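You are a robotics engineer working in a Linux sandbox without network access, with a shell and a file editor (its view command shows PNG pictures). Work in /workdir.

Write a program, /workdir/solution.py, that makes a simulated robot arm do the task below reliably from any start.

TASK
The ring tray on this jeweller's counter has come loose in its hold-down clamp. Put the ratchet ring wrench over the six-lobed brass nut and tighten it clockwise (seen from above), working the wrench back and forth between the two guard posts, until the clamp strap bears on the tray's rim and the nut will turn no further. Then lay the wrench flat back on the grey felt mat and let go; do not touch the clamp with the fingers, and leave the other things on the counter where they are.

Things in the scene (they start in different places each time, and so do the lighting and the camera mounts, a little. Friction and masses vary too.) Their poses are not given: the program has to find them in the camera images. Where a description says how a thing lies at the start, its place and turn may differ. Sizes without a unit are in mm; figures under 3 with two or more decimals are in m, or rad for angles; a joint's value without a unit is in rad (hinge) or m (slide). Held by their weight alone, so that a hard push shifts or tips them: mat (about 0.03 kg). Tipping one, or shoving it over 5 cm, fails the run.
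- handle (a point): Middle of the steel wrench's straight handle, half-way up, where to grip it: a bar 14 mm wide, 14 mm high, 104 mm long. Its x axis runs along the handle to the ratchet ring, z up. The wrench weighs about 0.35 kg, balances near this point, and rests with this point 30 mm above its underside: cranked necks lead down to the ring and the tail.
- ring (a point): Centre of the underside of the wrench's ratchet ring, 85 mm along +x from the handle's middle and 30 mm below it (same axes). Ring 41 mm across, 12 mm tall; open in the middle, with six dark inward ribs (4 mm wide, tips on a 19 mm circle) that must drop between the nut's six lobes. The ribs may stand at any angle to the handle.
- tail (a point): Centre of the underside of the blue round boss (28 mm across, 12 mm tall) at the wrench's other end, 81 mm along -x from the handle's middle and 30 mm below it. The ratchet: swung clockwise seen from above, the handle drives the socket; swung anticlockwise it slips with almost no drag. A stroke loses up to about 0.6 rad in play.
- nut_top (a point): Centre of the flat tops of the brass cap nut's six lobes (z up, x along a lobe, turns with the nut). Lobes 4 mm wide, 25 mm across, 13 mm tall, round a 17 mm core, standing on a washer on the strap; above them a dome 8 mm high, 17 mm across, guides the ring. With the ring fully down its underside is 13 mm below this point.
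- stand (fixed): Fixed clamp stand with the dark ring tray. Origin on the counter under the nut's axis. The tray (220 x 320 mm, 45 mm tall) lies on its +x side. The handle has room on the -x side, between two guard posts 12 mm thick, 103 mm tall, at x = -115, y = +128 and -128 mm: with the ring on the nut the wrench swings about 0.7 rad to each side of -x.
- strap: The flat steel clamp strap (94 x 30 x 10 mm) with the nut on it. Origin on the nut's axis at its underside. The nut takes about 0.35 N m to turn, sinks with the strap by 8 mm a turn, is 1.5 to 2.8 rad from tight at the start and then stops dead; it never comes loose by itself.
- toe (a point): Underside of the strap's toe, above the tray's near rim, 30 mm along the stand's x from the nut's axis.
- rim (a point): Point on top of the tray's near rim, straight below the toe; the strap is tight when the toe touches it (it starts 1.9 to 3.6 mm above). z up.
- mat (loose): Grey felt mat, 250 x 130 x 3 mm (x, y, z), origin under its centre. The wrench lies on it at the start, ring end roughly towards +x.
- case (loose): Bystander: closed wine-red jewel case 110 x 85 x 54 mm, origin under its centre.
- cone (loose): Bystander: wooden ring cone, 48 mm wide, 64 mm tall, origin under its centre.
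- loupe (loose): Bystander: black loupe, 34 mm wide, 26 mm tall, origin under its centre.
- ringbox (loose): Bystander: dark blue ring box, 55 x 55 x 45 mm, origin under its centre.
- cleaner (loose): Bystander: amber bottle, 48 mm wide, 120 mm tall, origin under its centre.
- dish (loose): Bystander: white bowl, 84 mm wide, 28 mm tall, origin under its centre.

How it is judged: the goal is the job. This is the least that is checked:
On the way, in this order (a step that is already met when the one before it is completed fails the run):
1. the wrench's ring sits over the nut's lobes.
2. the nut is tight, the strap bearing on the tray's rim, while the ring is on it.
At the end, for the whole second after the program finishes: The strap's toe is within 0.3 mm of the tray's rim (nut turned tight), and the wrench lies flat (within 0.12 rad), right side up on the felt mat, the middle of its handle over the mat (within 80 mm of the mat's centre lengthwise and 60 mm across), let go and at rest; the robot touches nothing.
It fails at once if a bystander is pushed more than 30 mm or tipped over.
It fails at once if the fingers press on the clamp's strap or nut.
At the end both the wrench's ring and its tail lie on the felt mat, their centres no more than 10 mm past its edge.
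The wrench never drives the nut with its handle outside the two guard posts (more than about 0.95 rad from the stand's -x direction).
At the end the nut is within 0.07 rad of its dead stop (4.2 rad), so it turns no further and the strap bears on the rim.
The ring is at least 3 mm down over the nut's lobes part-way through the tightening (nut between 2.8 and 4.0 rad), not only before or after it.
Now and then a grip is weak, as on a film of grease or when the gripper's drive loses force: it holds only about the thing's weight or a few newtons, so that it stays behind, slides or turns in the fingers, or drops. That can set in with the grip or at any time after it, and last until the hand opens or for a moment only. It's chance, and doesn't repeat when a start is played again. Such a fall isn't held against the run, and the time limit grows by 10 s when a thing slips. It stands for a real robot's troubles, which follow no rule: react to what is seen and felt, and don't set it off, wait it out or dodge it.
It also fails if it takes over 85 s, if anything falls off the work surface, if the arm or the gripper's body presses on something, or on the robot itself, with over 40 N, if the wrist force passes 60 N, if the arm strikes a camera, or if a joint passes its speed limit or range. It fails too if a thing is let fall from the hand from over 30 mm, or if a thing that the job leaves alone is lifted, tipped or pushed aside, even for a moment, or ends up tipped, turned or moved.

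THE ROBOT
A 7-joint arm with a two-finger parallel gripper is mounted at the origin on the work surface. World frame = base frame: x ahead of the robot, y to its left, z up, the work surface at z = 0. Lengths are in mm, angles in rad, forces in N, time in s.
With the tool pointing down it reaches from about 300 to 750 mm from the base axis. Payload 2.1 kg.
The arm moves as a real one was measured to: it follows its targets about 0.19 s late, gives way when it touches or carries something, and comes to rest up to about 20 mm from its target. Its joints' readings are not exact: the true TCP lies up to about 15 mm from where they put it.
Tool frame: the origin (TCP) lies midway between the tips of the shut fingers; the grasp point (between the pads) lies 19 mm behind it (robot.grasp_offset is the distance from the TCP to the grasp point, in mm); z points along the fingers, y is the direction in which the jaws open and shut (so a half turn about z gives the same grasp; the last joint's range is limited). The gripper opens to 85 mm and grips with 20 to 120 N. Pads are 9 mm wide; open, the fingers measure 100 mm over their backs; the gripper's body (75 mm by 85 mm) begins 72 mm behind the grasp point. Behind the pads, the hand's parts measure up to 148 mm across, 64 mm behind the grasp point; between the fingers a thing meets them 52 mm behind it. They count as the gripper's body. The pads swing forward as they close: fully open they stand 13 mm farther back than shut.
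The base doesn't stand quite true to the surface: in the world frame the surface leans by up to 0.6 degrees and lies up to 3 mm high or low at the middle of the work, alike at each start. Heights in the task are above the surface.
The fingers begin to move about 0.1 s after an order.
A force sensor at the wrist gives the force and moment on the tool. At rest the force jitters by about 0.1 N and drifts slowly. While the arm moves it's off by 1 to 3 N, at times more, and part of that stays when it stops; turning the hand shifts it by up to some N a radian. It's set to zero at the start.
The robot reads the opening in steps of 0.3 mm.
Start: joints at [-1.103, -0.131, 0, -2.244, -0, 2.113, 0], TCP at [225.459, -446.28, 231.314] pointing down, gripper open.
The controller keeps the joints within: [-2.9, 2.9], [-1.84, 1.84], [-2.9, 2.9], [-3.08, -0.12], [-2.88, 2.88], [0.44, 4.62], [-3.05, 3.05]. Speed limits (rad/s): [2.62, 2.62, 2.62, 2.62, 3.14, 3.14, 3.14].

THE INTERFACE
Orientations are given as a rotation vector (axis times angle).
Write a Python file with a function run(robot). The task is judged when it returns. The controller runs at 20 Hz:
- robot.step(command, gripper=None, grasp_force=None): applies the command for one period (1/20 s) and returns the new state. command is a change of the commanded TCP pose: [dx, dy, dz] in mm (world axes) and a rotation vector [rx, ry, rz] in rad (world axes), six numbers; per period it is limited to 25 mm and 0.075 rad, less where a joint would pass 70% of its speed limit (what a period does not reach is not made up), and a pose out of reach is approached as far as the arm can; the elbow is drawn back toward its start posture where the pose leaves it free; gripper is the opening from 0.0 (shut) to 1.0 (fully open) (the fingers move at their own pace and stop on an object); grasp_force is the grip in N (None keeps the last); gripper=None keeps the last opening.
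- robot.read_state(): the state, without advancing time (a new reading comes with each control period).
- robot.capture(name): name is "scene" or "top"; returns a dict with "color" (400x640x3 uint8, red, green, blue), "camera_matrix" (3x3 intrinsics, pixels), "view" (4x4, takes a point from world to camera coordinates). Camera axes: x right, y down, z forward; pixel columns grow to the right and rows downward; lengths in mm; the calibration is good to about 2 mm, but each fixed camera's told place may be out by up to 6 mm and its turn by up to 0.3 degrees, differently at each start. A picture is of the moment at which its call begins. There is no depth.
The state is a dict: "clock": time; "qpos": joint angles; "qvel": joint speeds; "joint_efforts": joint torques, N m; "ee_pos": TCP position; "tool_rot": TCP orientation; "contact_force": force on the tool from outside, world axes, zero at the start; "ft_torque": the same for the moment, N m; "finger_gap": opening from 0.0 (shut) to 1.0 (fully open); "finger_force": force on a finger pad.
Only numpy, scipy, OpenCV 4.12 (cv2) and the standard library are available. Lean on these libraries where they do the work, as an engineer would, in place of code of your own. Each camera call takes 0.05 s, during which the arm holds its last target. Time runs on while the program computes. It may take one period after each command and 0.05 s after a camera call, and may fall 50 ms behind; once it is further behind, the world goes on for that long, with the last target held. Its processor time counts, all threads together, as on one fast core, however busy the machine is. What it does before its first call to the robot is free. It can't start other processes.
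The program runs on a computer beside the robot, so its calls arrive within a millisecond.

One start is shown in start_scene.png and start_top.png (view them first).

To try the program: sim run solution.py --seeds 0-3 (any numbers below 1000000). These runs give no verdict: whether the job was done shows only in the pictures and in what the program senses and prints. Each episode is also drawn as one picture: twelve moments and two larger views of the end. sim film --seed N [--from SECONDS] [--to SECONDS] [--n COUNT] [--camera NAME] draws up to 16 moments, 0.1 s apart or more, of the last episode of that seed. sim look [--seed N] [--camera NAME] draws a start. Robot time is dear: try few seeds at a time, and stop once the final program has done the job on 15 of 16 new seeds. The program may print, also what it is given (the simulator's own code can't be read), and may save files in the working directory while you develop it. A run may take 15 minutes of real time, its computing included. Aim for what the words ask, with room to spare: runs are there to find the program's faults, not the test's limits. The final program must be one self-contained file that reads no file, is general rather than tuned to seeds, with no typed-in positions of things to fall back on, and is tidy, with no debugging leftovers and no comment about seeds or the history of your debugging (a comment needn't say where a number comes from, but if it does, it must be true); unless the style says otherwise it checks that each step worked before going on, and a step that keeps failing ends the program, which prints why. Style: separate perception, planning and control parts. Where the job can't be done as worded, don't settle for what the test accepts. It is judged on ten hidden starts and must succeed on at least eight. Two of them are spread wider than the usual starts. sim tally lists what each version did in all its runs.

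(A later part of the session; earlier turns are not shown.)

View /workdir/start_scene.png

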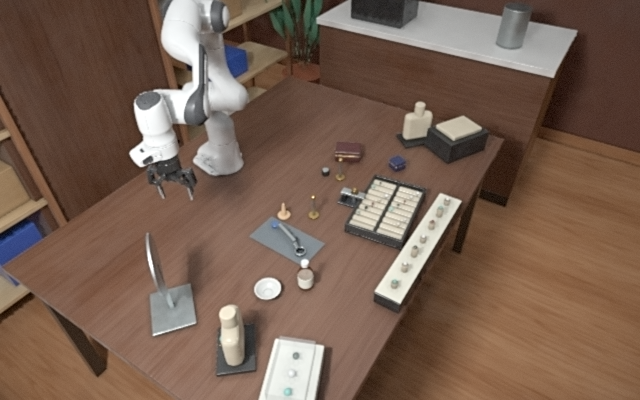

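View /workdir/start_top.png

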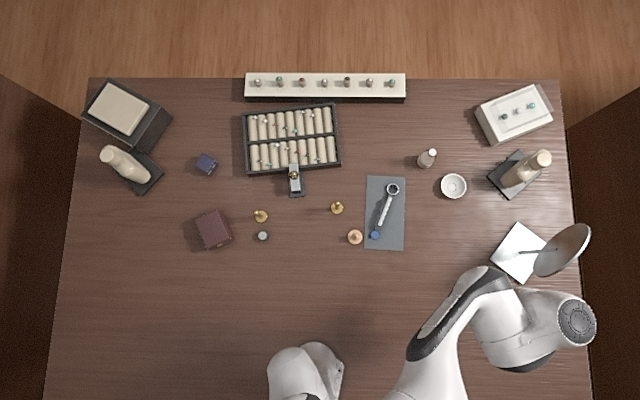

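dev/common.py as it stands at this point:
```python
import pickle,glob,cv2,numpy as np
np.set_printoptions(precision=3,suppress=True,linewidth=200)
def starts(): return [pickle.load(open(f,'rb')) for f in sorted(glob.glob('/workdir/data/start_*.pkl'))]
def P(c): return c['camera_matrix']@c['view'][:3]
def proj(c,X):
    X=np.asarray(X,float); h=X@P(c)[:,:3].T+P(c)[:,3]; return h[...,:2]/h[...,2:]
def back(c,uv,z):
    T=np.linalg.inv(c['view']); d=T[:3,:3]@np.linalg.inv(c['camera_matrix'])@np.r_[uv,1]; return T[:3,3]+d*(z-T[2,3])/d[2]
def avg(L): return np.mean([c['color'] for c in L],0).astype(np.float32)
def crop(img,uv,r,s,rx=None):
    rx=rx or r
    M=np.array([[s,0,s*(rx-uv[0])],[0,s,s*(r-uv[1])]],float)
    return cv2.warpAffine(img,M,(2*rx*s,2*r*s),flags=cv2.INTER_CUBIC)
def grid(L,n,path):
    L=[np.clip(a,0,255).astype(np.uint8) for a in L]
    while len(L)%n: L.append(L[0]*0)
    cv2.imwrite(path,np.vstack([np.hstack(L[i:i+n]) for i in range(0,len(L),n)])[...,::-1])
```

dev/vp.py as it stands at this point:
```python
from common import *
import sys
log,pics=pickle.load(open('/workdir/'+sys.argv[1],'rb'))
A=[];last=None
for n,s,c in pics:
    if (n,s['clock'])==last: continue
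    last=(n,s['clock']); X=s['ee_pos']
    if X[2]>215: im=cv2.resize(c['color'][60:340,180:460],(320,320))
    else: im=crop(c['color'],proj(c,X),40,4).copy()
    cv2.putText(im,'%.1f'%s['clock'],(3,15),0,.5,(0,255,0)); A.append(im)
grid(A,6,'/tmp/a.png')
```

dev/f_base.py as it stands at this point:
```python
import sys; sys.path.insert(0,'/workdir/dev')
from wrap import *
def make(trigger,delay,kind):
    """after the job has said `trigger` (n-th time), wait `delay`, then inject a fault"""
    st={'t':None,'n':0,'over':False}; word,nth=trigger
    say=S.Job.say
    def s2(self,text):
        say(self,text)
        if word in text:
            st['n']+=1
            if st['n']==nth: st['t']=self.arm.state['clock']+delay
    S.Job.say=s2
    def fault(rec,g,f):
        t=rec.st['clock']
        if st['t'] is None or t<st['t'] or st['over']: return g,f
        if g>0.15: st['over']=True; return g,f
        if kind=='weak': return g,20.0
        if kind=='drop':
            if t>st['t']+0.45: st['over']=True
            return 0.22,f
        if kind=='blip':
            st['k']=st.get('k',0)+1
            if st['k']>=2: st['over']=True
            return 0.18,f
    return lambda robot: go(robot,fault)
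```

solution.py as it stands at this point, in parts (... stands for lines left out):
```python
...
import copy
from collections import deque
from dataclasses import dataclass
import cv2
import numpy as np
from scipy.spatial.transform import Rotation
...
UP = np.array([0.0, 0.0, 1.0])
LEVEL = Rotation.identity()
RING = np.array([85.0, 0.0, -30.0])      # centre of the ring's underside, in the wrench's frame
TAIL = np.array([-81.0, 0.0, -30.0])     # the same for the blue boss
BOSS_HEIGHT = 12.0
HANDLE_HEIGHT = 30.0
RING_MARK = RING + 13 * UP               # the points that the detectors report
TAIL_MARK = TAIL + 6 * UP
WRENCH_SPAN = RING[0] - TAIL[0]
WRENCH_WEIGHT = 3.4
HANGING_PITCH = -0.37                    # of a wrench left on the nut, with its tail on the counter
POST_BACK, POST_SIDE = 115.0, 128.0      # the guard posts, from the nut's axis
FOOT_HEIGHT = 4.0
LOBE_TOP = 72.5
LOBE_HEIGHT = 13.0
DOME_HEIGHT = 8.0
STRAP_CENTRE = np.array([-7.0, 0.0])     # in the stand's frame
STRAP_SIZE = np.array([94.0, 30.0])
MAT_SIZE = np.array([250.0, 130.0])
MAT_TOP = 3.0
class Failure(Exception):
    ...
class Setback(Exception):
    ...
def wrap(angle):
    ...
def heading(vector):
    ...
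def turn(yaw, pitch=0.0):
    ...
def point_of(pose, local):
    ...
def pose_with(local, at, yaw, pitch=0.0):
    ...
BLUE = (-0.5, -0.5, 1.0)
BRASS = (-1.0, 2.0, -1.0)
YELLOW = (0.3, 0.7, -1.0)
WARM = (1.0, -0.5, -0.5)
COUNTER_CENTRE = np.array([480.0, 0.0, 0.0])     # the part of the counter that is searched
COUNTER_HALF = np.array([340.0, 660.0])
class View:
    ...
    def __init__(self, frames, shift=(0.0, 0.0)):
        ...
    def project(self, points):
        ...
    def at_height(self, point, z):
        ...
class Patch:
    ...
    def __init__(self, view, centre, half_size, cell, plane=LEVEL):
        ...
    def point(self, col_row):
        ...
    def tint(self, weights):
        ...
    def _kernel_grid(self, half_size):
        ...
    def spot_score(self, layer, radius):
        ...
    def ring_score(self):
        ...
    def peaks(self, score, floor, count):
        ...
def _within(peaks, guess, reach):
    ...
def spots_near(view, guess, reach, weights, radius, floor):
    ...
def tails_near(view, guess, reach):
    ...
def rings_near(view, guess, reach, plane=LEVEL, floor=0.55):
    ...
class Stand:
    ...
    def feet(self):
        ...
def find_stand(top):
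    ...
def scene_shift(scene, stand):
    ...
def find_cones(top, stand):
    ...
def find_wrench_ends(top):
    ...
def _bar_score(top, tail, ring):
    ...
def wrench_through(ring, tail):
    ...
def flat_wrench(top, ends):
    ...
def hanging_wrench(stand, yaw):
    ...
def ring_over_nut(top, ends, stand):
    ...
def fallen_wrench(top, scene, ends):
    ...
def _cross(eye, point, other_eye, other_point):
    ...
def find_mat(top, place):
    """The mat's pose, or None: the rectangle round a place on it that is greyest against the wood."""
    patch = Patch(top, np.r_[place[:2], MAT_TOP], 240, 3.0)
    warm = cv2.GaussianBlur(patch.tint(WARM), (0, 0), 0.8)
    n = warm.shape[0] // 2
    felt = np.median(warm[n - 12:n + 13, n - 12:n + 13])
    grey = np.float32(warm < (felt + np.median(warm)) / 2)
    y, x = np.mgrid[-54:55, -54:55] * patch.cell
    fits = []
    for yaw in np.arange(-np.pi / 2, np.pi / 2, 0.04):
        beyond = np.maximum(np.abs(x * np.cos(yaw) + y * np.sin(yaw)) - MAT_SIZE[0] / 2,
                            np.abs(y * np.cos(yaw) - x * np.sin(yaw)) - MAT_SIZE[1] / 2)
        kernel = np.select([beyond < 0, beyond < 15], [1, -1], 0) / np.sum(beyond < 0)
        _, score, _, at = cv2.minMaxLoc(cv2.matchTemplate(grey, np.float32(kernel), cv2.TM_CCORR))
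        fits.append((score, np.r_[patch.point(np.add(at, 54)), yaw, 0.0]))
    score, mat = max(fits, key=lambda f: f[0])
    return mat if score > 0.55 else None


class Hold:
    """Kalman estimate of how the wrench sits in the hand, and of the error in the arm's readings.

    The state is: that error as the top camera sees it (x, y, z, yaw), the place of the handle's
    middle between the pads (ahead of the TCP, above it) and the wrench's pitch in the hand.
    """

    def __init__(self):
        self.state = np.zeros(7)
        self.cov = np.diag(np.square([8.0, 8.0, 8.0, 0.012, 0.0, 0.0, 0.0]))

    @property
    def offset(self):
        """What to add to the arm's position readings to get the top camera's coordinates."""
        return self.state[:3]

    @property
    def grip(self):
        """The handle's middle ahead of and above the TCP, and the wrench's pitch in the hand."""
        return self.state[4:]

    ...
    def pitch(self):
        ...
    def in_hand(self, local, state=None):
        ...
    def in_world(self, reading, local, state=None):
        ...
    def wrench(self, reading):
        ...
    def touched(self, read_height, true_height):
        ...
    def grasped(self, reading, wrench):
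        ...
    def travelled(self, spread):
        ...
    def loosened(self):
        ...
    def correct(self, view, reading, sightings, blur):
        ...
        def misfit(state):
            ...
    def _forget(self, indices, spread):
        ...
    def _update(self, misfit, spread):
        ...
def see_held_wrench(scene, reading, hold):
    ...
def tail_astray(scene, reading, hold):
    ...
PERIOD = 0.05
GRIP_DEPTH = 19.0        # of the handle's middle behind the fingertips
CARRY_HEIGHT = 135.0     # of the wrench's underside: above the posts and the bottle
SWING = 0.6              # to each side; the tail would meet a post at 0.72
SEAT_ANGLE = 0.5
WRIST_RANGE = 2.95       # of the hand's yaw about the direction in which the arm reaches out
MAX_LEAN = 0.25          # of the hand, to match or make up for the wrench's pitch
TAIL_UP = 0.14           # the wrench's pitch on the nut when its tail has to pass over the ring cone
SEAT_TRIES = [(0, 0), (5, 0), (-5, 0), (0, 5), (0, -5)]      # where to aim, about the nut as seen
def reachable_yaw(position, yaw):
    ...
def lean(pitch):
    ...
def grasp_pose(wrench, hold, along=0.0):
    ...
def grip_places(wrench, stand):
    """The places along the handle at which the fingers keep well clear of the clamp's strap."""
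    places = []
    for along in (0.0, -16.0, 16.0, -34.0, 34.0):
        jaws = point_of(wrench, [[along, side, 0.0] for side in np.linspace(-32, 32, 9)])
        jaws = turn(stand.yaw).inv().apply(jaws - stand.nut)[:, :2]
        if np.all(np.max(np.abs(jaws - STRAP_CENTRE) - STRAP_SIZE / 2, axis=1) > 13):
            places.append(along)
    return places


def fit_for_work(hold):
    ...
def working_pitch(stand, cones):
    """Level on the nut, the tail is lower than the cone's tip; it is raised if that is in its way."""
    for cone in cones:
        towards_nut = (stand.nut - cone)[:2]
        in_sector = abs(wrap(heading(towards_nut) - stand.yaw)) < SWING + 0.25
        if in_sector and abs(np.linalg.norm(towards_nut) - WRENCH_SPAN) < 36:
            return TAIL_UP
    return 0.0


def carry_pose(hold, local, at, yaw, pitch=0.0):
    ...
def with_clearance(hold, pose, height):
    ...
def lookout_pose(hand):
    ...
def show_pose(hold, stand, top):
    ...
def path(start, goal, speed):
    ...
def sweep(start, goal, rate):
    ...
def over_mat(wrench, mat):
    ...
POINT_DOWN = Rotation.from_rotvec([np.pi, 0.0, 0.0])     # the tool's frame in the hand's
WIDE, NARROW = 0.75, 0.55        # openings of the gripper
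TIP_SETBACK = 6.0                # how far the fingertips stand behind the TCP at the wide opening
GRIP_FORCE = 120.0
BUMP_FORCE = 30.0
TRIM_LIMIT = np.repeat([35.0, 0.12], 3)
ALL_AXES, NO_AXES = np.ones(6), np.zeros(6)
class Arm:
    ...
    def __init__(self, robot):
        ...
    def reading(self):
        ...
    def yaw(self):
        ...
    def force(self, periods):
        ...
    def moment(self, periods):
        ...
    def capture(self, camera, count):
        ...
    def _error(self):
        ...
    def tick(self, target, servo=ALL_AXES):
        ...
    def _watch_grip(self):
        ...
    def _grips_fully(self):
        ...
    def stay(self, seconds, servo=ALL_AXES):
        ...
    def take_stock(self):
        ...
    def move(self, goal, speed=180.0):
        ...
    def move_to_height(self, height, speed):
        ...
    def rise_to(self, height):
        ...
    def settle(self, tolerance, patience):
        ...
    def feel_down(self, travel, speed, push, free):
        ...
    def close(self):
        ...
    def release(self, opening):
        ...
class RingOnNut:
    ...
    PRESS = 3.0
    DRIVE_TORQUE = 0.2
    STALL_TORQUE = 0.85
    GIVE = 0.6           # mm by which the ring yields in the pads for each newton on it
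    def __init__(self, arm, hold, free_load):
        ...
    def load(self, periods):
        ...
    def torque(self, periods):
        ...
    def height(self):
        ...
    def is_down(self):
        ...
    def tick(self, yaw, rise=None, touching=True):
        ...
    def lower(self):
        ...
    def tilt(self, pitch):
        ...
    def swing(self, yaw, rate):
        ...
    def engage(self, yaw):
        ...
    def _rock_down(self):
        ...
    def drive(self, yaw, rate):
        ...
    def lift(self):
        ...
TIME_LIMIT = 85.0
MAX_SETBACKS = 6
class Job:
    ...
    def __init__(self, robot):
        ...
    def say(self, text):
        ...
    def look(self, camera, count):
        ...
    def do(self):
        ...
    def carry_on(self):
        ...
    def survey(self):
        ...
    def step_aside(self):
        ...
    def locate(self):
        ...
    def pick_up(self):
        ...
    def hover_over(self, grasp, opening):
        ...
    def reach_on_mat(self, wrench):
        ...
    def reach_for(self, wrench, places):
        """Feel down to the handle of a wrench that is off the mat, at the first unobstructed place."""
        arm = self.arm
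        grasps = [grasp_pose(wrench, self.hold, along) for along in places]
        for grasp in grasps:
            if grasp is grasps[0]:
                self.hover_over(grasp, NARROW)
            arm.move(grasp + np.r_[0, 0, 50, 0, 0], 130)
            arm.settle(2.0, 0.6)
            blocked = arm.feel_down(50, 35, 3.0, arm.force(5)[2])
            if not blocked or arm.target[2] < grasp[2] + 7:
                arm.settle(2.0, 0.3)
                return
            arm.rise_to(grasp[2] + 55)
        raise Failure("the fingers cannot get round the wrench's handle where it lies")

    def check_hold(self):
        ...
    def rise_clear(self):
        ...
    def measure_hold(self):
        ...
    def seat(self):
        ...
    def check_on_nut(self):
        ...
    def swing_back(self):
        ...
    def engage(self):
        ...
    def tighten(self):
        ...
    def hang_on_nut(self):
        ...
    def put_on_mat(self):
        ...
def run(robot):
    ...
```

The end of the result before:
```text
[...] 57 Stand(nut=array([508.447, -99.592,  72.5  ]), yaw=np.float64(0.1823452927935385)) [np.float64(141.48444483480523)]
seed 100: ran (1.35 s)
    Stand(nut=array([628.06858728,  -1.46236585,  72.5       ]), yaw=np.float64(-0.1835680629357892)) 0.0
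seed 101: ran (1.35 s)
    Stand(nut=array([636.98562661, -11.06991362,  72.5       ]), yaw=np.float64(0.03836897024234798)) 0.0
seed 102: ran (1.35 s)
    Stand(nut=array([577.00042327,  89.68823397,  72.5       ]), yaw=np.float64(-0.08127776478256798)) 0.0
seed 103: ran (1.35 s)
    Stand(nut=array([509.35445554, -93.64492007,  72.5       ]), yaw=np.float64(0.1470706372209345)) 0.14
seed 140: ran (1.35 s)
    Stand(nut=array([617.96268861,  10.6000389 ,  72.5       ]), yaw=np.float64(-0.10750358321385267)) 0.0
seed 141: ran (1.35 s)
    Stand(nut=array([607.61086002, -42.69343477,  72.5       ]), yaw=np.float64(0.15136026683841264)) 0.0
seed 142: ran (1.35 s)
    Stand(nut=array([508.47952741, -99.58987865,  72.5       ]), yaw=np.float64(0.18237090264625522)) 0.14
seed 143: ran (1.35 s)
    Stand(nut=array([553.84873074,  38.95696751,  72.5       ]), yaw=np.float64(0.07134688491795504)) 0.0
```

```bash
cd /workdir; sim run dev/wrap.py --seeds 103; sim run dev/wrap.py --seeds 142
```

```text
seed 103: ran (58.09 s, 0.34 s of it while the program computed)
  peaks (forces smoothed over 0.04 s; joint_speed as a share of its limit): {'wrist_N': 9.12, 'joint_speed': 0.56}
  printed:
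      9.2 s  holding the wrench
            hold 2 [-0.562 16.302 -8.776 -0.     2.35  19.395  0.009]
            top innov [1.146 0.022 0.22 ]
            hold 2 [-0.34  15.71  -7.336 -0.     2.875 18.734  0.013]
            astray 0.2  h 3.2  tail z 98.5 [-0.101  0.176]
     20.6 s  the ring is over the nut
            landed [ 0.414 -1.556  3.156]
            astray 0.4  h -9.8  tail z 85.0 [-0.35   0.258]
            astray 0.2  h -10.0  tail z 84.9 [-0.131  0.088]
     27.2 s  the ribs are down between the lobes
     29.8 s  stroke: the nut resisted through 0.57 rad
            astray 1.1  h -9.8  tail z 85.0 [-0.493  0.986]
     34.0 s  stroke: the nut resisted through 0.71 rad
            astray 0.9  h -10.5  tail z 84.4 [-0.381  0.803]
     38.2 s  stroke: the nut resisted through 0.71 rad
            astray 1.0  h -11.6  tail z 83.3 [-0.257  0.981]
     41.8 s  stroke: the nut resisted through 0.42 rad, then stalled it
            astray 0.9  h -9.9  tail z 84.4 [-0.504  0.749]
     44.5 s  stroke: the nut resisted through 0.13 rad, then stalled it
            astray 0.7  h -11.7  tail z 82.4 [-0.193  0.653]
            hold 2 [-0.312 15.652 -6.962  0.001  2.698 18.538  0.008]
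            hold 2 [-3.393 14.141 -8.456 -0.001  2.775 18.462  0.006]
     53.4 s  the wrench is laid down
            located [467.104 422.221  32.972   0.034  -0.   ] mat mat [474.82  430.9     0.029]
     56.6 s  done: the nut is tight and the wrench lies on the mat
    data/run_221724172.pkl
seed 103 drawn, picture: /workdir/pics/film_100_103.png
1 run
seed 142: ran (54.14 s, 0.29 s of it while the program computed)
  peaks (forces smoothed over 0.04 s; joint_speed as a share of its limit): {'wrist_N': 11.03, 'joint_speed': 0.53}
  printed:
      9.6 s  holding the wrench
            hold 2 [-6.862  7.621 -6.894  0.    -7.036 19.703  0.021]
            top innov [0.395 2.001 0.316]
            hold 2 [-6.979  8.781 -6.654  0.003 -6.778 18.563  0.022]
            astray 0.5  h -0.5  tail z 94.9 [-0.275  0.363]
     20.8 s  the ring is over the nut
            landed [ 0.709 -0.291 -0.473]
            astray 0.4  h -7.0  tail z 88.0 [-0.386  0.135]
     23.0 s  the ribs are down between the lobes
            astray 0.4  h -12.5  tail z 83.0 [-0.363 -0.092]
     26.6 s  stroke: the nut resisted through 0.49 rad
            astray 0.4  h -14.1  tail z 80.9 [-0.253  0.258]
     30.8 s  stroke: the nut resisted through 0.71 rad
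            astray 0.5  h -14.9  tail z 80.2 [-0.44 -0.13]
     35.0 s  stroke: the nut resisted through 0.71 rad
            astray 0.4  h -15.5  tail z 79.4 [-0.407 -0.098]
     38.6 s  stroke: the nut resisted through 0.45 rad, then stalled it
            astray 0.4  h -13.8  tail z 80.5 [-0.371 -0.149]
     41.4 s  stroke: the nut resisted through 0.17 rad, then stalled it
            astray 0.5  h -13.6  tail z 81.2 [-0.371 -0.264]
            hold 2 [-7.048  8.611 -6.276  0.004 -6.831 18.282  0.019]
            hold 2 [-9.532  5.67  -7.442  0.006 -6.658 18.319  0.022]
     49.7 s  the wrench is laid down
            located [404.708 326.379  32.982  -0.067  -0.   ] mat mat [418.068 331.299  -0.091]
     52.7 s  done: the nut is tight and the wrench lies on the mat
    data/run_221811023.pkl
seed 142 drawn, picture: /workdir/pics/film_101_142.png
1 run
```

View /workdir/pics/film_100_103.png

```bash
cd /workdir/dev; cat > diff.py <<'E'
from common import *
import sys
A=[]
for f in sys.argv[1:]:
    log,pics=pickle.load(open('/workdir/'+f,'rb'))
    a=avg([p[2] for p in pics[:3]]); b=avg([p[2] for p in pics[-2:]])
    A+=[cv2.resize(x[100:290,150:490],None,fx=1.8,fy=1.8) for x in (a,b,np.abs(a-b)*3)]
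grid(A,3,'/tmp/c.png')
E
python3 diff.py data/run_221724172.pkl data/run_221811023.pkl; python3 vp.py data/run_221724172.pkl
```

View /tmp/a.png

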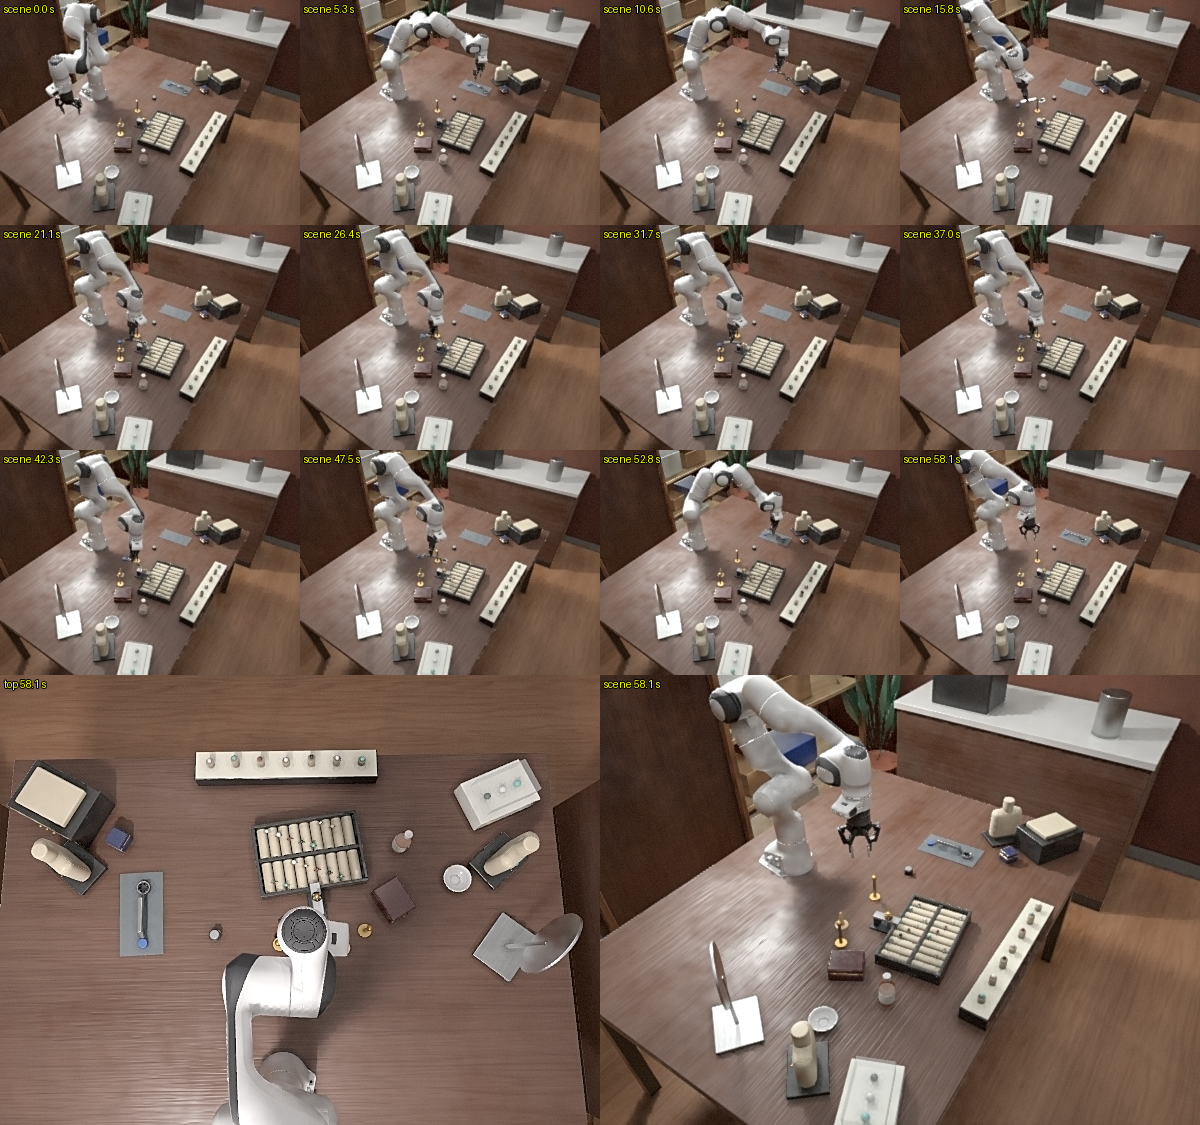

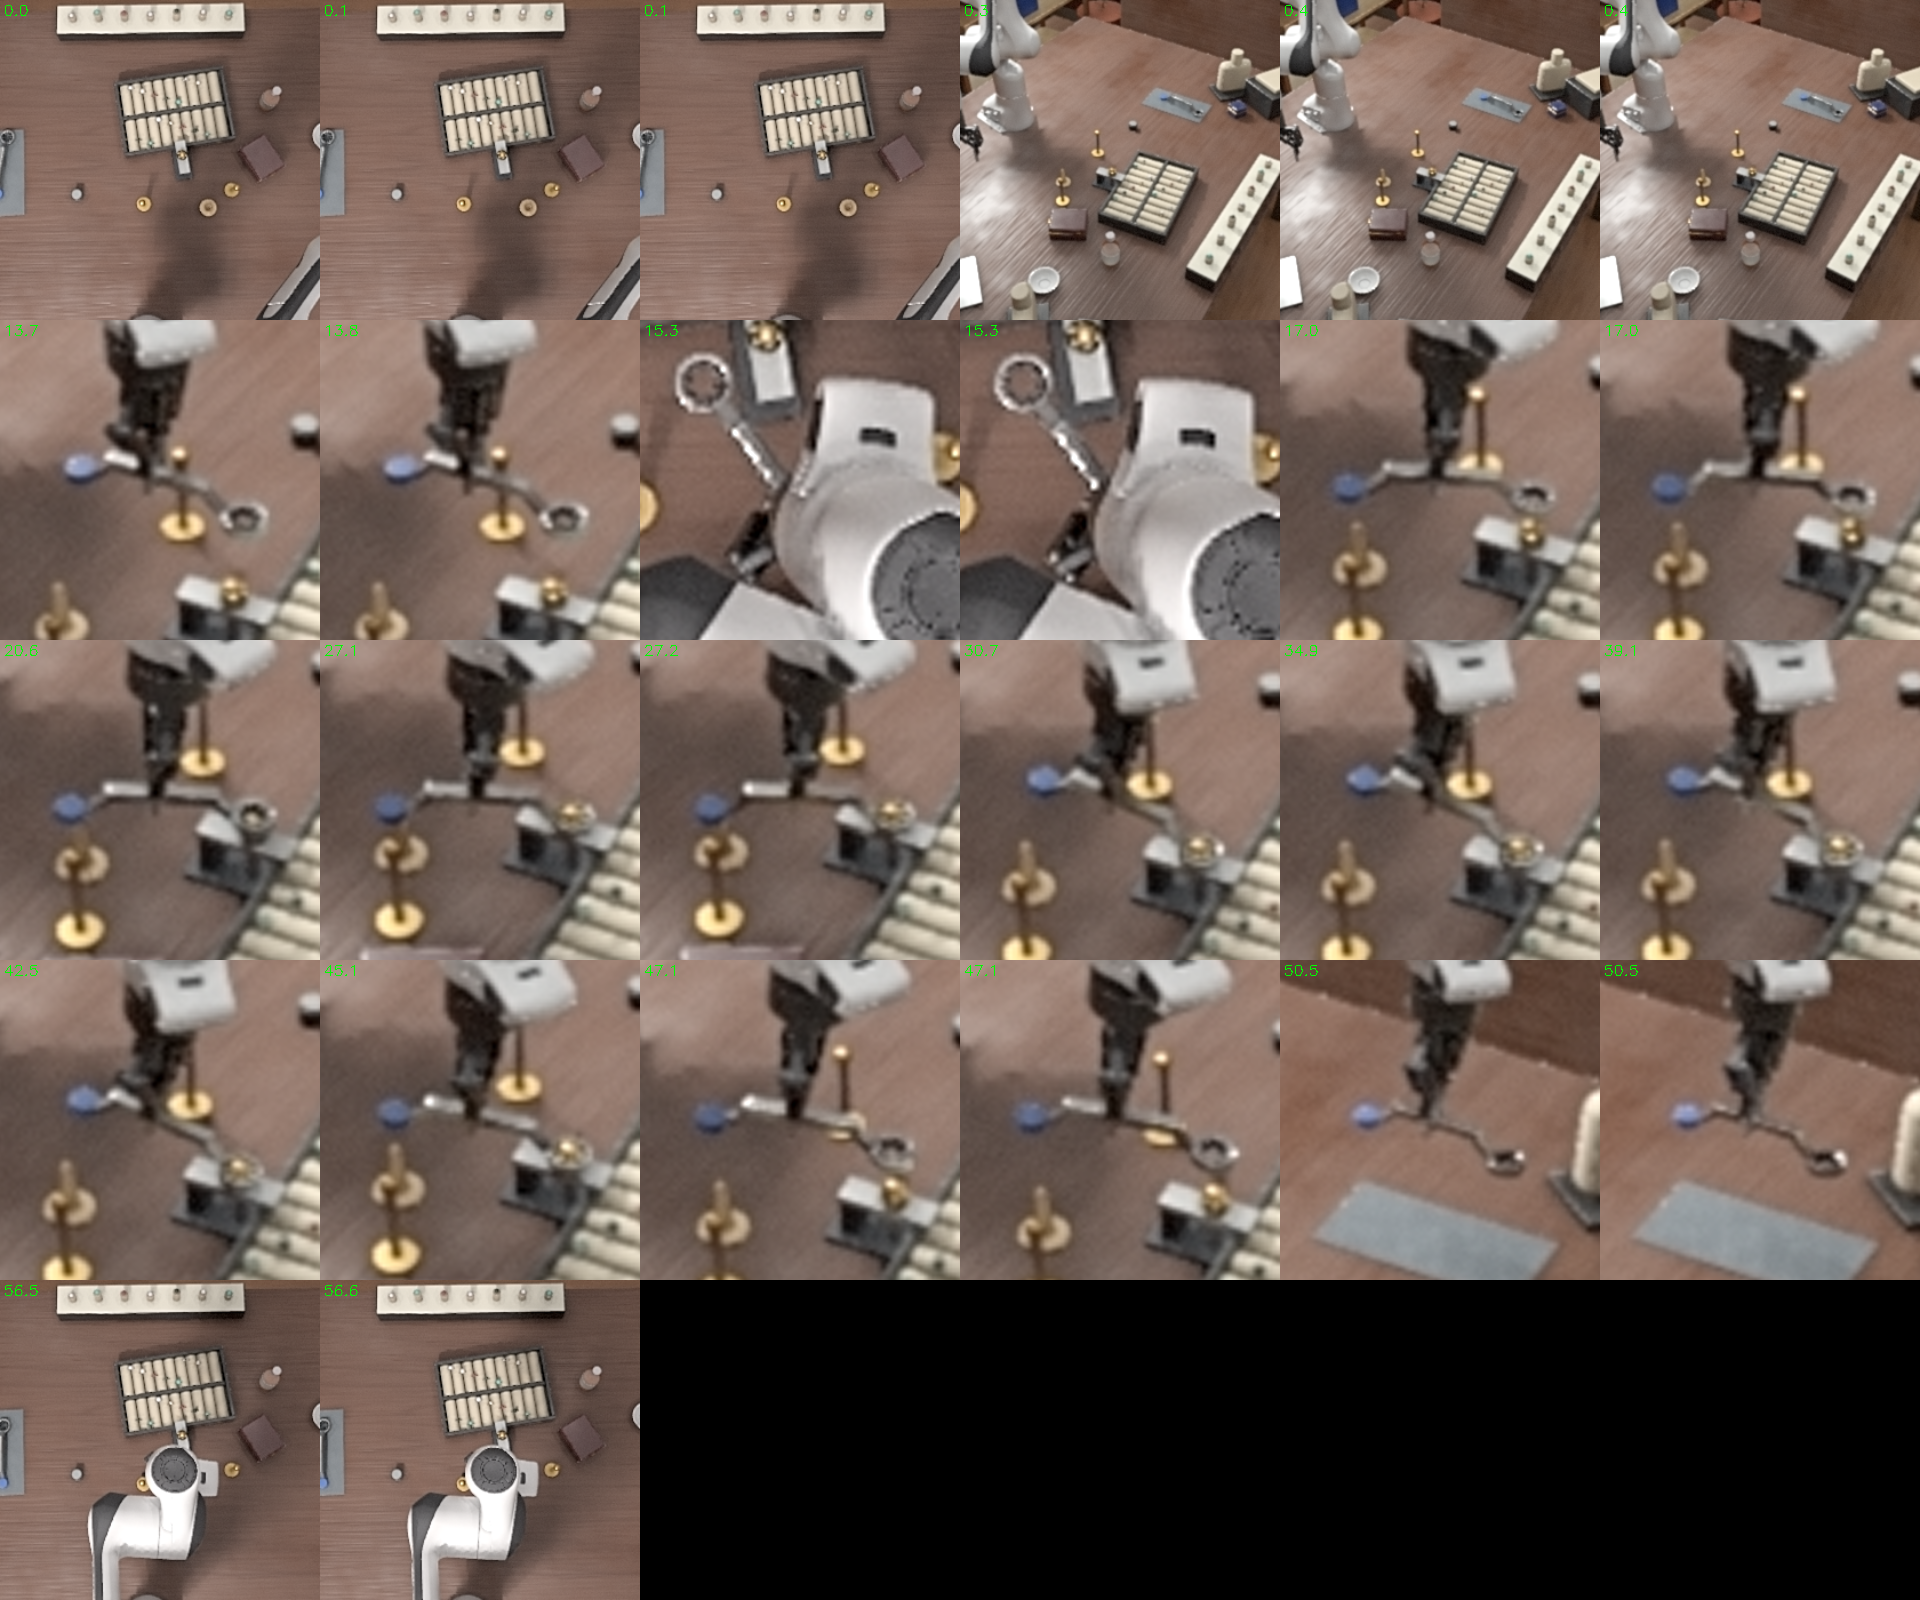

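```bash
cd /workdir; python3 - <<'E'
s=open('solution.py').read()
def sub(a,b):
    global s
    assert s.count(a)==1,(a,s.count(a)); s=s.replace(a,b)
sub("abs(np.linalg.norm(towards_nut) - WRENCH_SPAN) < 36","np.linalg.norm(towards_nut) < WRENCH_SPAN + 36")
sub("np.linspace(-32, 32, 9)","np.linspace(-40, 40, 11)")
sub('''                self.hover_over(grasp, NARROW)''','''                self.hover_over(grasp, NARROW if self.hold.offset_spread < 5 else WIDE)''')
sub('''    @property
    def grip(self):''','''    @property
    def offset_spread(self):
        return np.sqrt(np.diag(self.cov)[:2].max())

    @property
    def grip(self):''')
open('solution.py','w').write(s)
E
mk(){ echo "import sys; sys.path.insert(0,'/workdir/dev')
from f_base import *
run=make($2)" > dev/$1.py; }
mk f6 "('holding',1),2.7,'drop'"; mk f7 "('stalled',2),3.6,'drop'"
sim run dev/f6.py --seeds 20-21 | grep -v astray;  sim run dev/f7.py --seeds 22-23 | grep -v astray
```

```text
seed 20: ran (19.1 s, 0.15 s of it while the program computed)
  peaks (forces smoothed over 0.04 s; joint_speed as a share of its limit): {'wrist_N': 11.17, 'joint_speed': 0.25}
  printed:
      8.6 s  the grip is weak or empty; closing again
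     10.3 s  holding the wrench
     13.3 s  setback: the grip has gone weak
     13.3 s  the wrench has shifted in the fingers
            hold 1 [  4.122   2.608 -10.4    -0.001  70.591  12.773   0.829]
     13.8 s  setback: the wrench slipped out of the fingers
     17.8 s  gave up: the wrench is out of sight or has fallen on its side
    data/run_221877972.pkl
seed 21: ran (15.55 s, 0.15 s of it while the program computed)
  peaks (forces smoothed over 0.04 s; joint_speed as a share of its limit): {'wrist_N': 7.52, 'joint_speed': 0.27}
  printed:
      6.2 s  holding the wrench
      9.2 s  setback: the grip has gone weak
      9.3 s  the wrench has shifted in the fingers
            hold 1 [ 1.194 14.651 -6.336 -0.002 82.334 23.828  0.218]
      9.7 s  setback: the wrench slipped out of the fingers
     14.2 s  gave up: the wrench is out of sight or has fallen on its side
    data/run_221875301.pkl
seed 20 drawn, picture: /workdir/pics/film_103_20.png
seed 21 drawn, picture: /workdir/pics/film_103_21.png
2 run
seed 22: ran (57.68 s, 0.38 s of it while the program computed)
  peaks (forces smoothed over 0.04 s; joint_speed as a share of its limit): {'wrist_N': 9.17, 'joint_speed': 0.49}
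  printed:
      8.5 s  holding the wrench
            hold 2 [ 0.013  1.747 -8.722 -0.002 -0.65  18.773  0.023]
            top innov [1.516 2.976 0.91 ]
            hold 2 [-5.641  0.859 -6.483 -0.001  6.632 18.157  0.024]
     19.6 s  the ring is over the nut
            landed [ -0.064  -1.026 -15.985]
     19.6 s  the ribs are down between the lobes
     22.0 s  stroke: the nut resisted through 0.87 rad
     26.2 s  stroke: the nut resisted through 0.73 rad
     29.8 s  stroke: the nut resisted through 0.47 rad, then stalled it
     32.6 s  stroke: the nut resisted through 0.17 rad, then stalled it
            hold 2 [-5.559  0.861 -6.307  0.     6.489 18.134  0.022]
     36.5 s  setback: the grip has gone weak
     36.5 s  the wrench has shifted in the fingers
            hold 1 [-5.543  0.873 -6.312  0.     9.227 19.187  0.136]
     37.0 s  setback: the wrench slipped out of the fingers
            located [523.232  25.929  50.071   0.217  -0.252] counter mat [514.189 273.61    0.069]
     45.8 s  the grip is weak or empty; closing again
     47.5 s  holding the wrench
            hold 2 [-6.866  0.394 -6.234 -0.002 -2.835 20.702  0.022]
            hold 2 [-7.056 -1.296 -7.65  -0.002 -2.444 20.683  0.028]
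     53.0 s  the wrench is laid down
            located [513.426 271.93   33.069   0.083   0.001] mat mat [514.189 273.61    0.069]
     56.2 s  done: the nut is tight and the wrench lies on the mat
    data/run_221964028.pkl
seed 23: ran (63.61 s, 0.41 s of it while the program computed)
  peaks (forces smoothed over 0.04 s; joint_speed as a share of its limit): {'wrist_N': 9.56, 'joint_speed': 0.45}
  printed:
      8.7 s  holding the wrench
            hold 2 [-0.63  -2.463 -9.248  0.003 -0.245 18.595  0.011]
            top innov [1.24  2.088 0.769]
            hold 2 [-4.03  -2.495 -8.126  0.004  4.311 18.139  0.006]
     19.2 s  the ring is over the nut
            landed [ 0.804 -0.278 -1.911]
     22.4 s  the ribs are down between the lobes
     26.4 s  stroke: the nut resisted through 0.78 rad
     30.6 s  stroke: the nut resisted through 0.72 rad
     34.8 s  stroke: the nut resisted through 0.77 rad
     37.7 s  stroke: the nut resisted through 0.17 rad, then stalled it
     40.0 s  stroke: the nut resisted through 0.15 rad, then stalled it
            hold 2 [-4.004 -2.696 -8.152  0.006  4.369 18.129  0.006]
     43.9 s  setback: the grip has gone weak
     44.0 s  the wrench has shifted in the fingers
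            hold 1 [ -4.402  -3.049  -8.064   0.008 -60.139  -7.08   -0.498]
     44.4 s  setback: the wrench slipped out of the fingers
            located [525.326 234.616  29.968  -0.092  -0.   ] counter mat [442.098 352.184   0.029]
     53.6 s  holding the wrench
            hold 2 [-5.039 -4.    -9.042  0.006 -0.751 20.423  0.002]
            hold 2 [ -3.811  -5.399 -10.781   0.007  -0.802  20.415   0.   ]
     58.9 s  the wrench is laid down
            located [446.351 360.633  33.05    0.03    0.001] mat mat [442.098 355.184   0.029]
     62.1 s  done: the nut is tight and the wrench lies on the mat
    data/run_221968339.pkl
seed 22 drawn, picture: /workdir/pics/film_105_22.png
seed 23 drawn, picture: /workdir/pics/film_105_23.png
2 run
```

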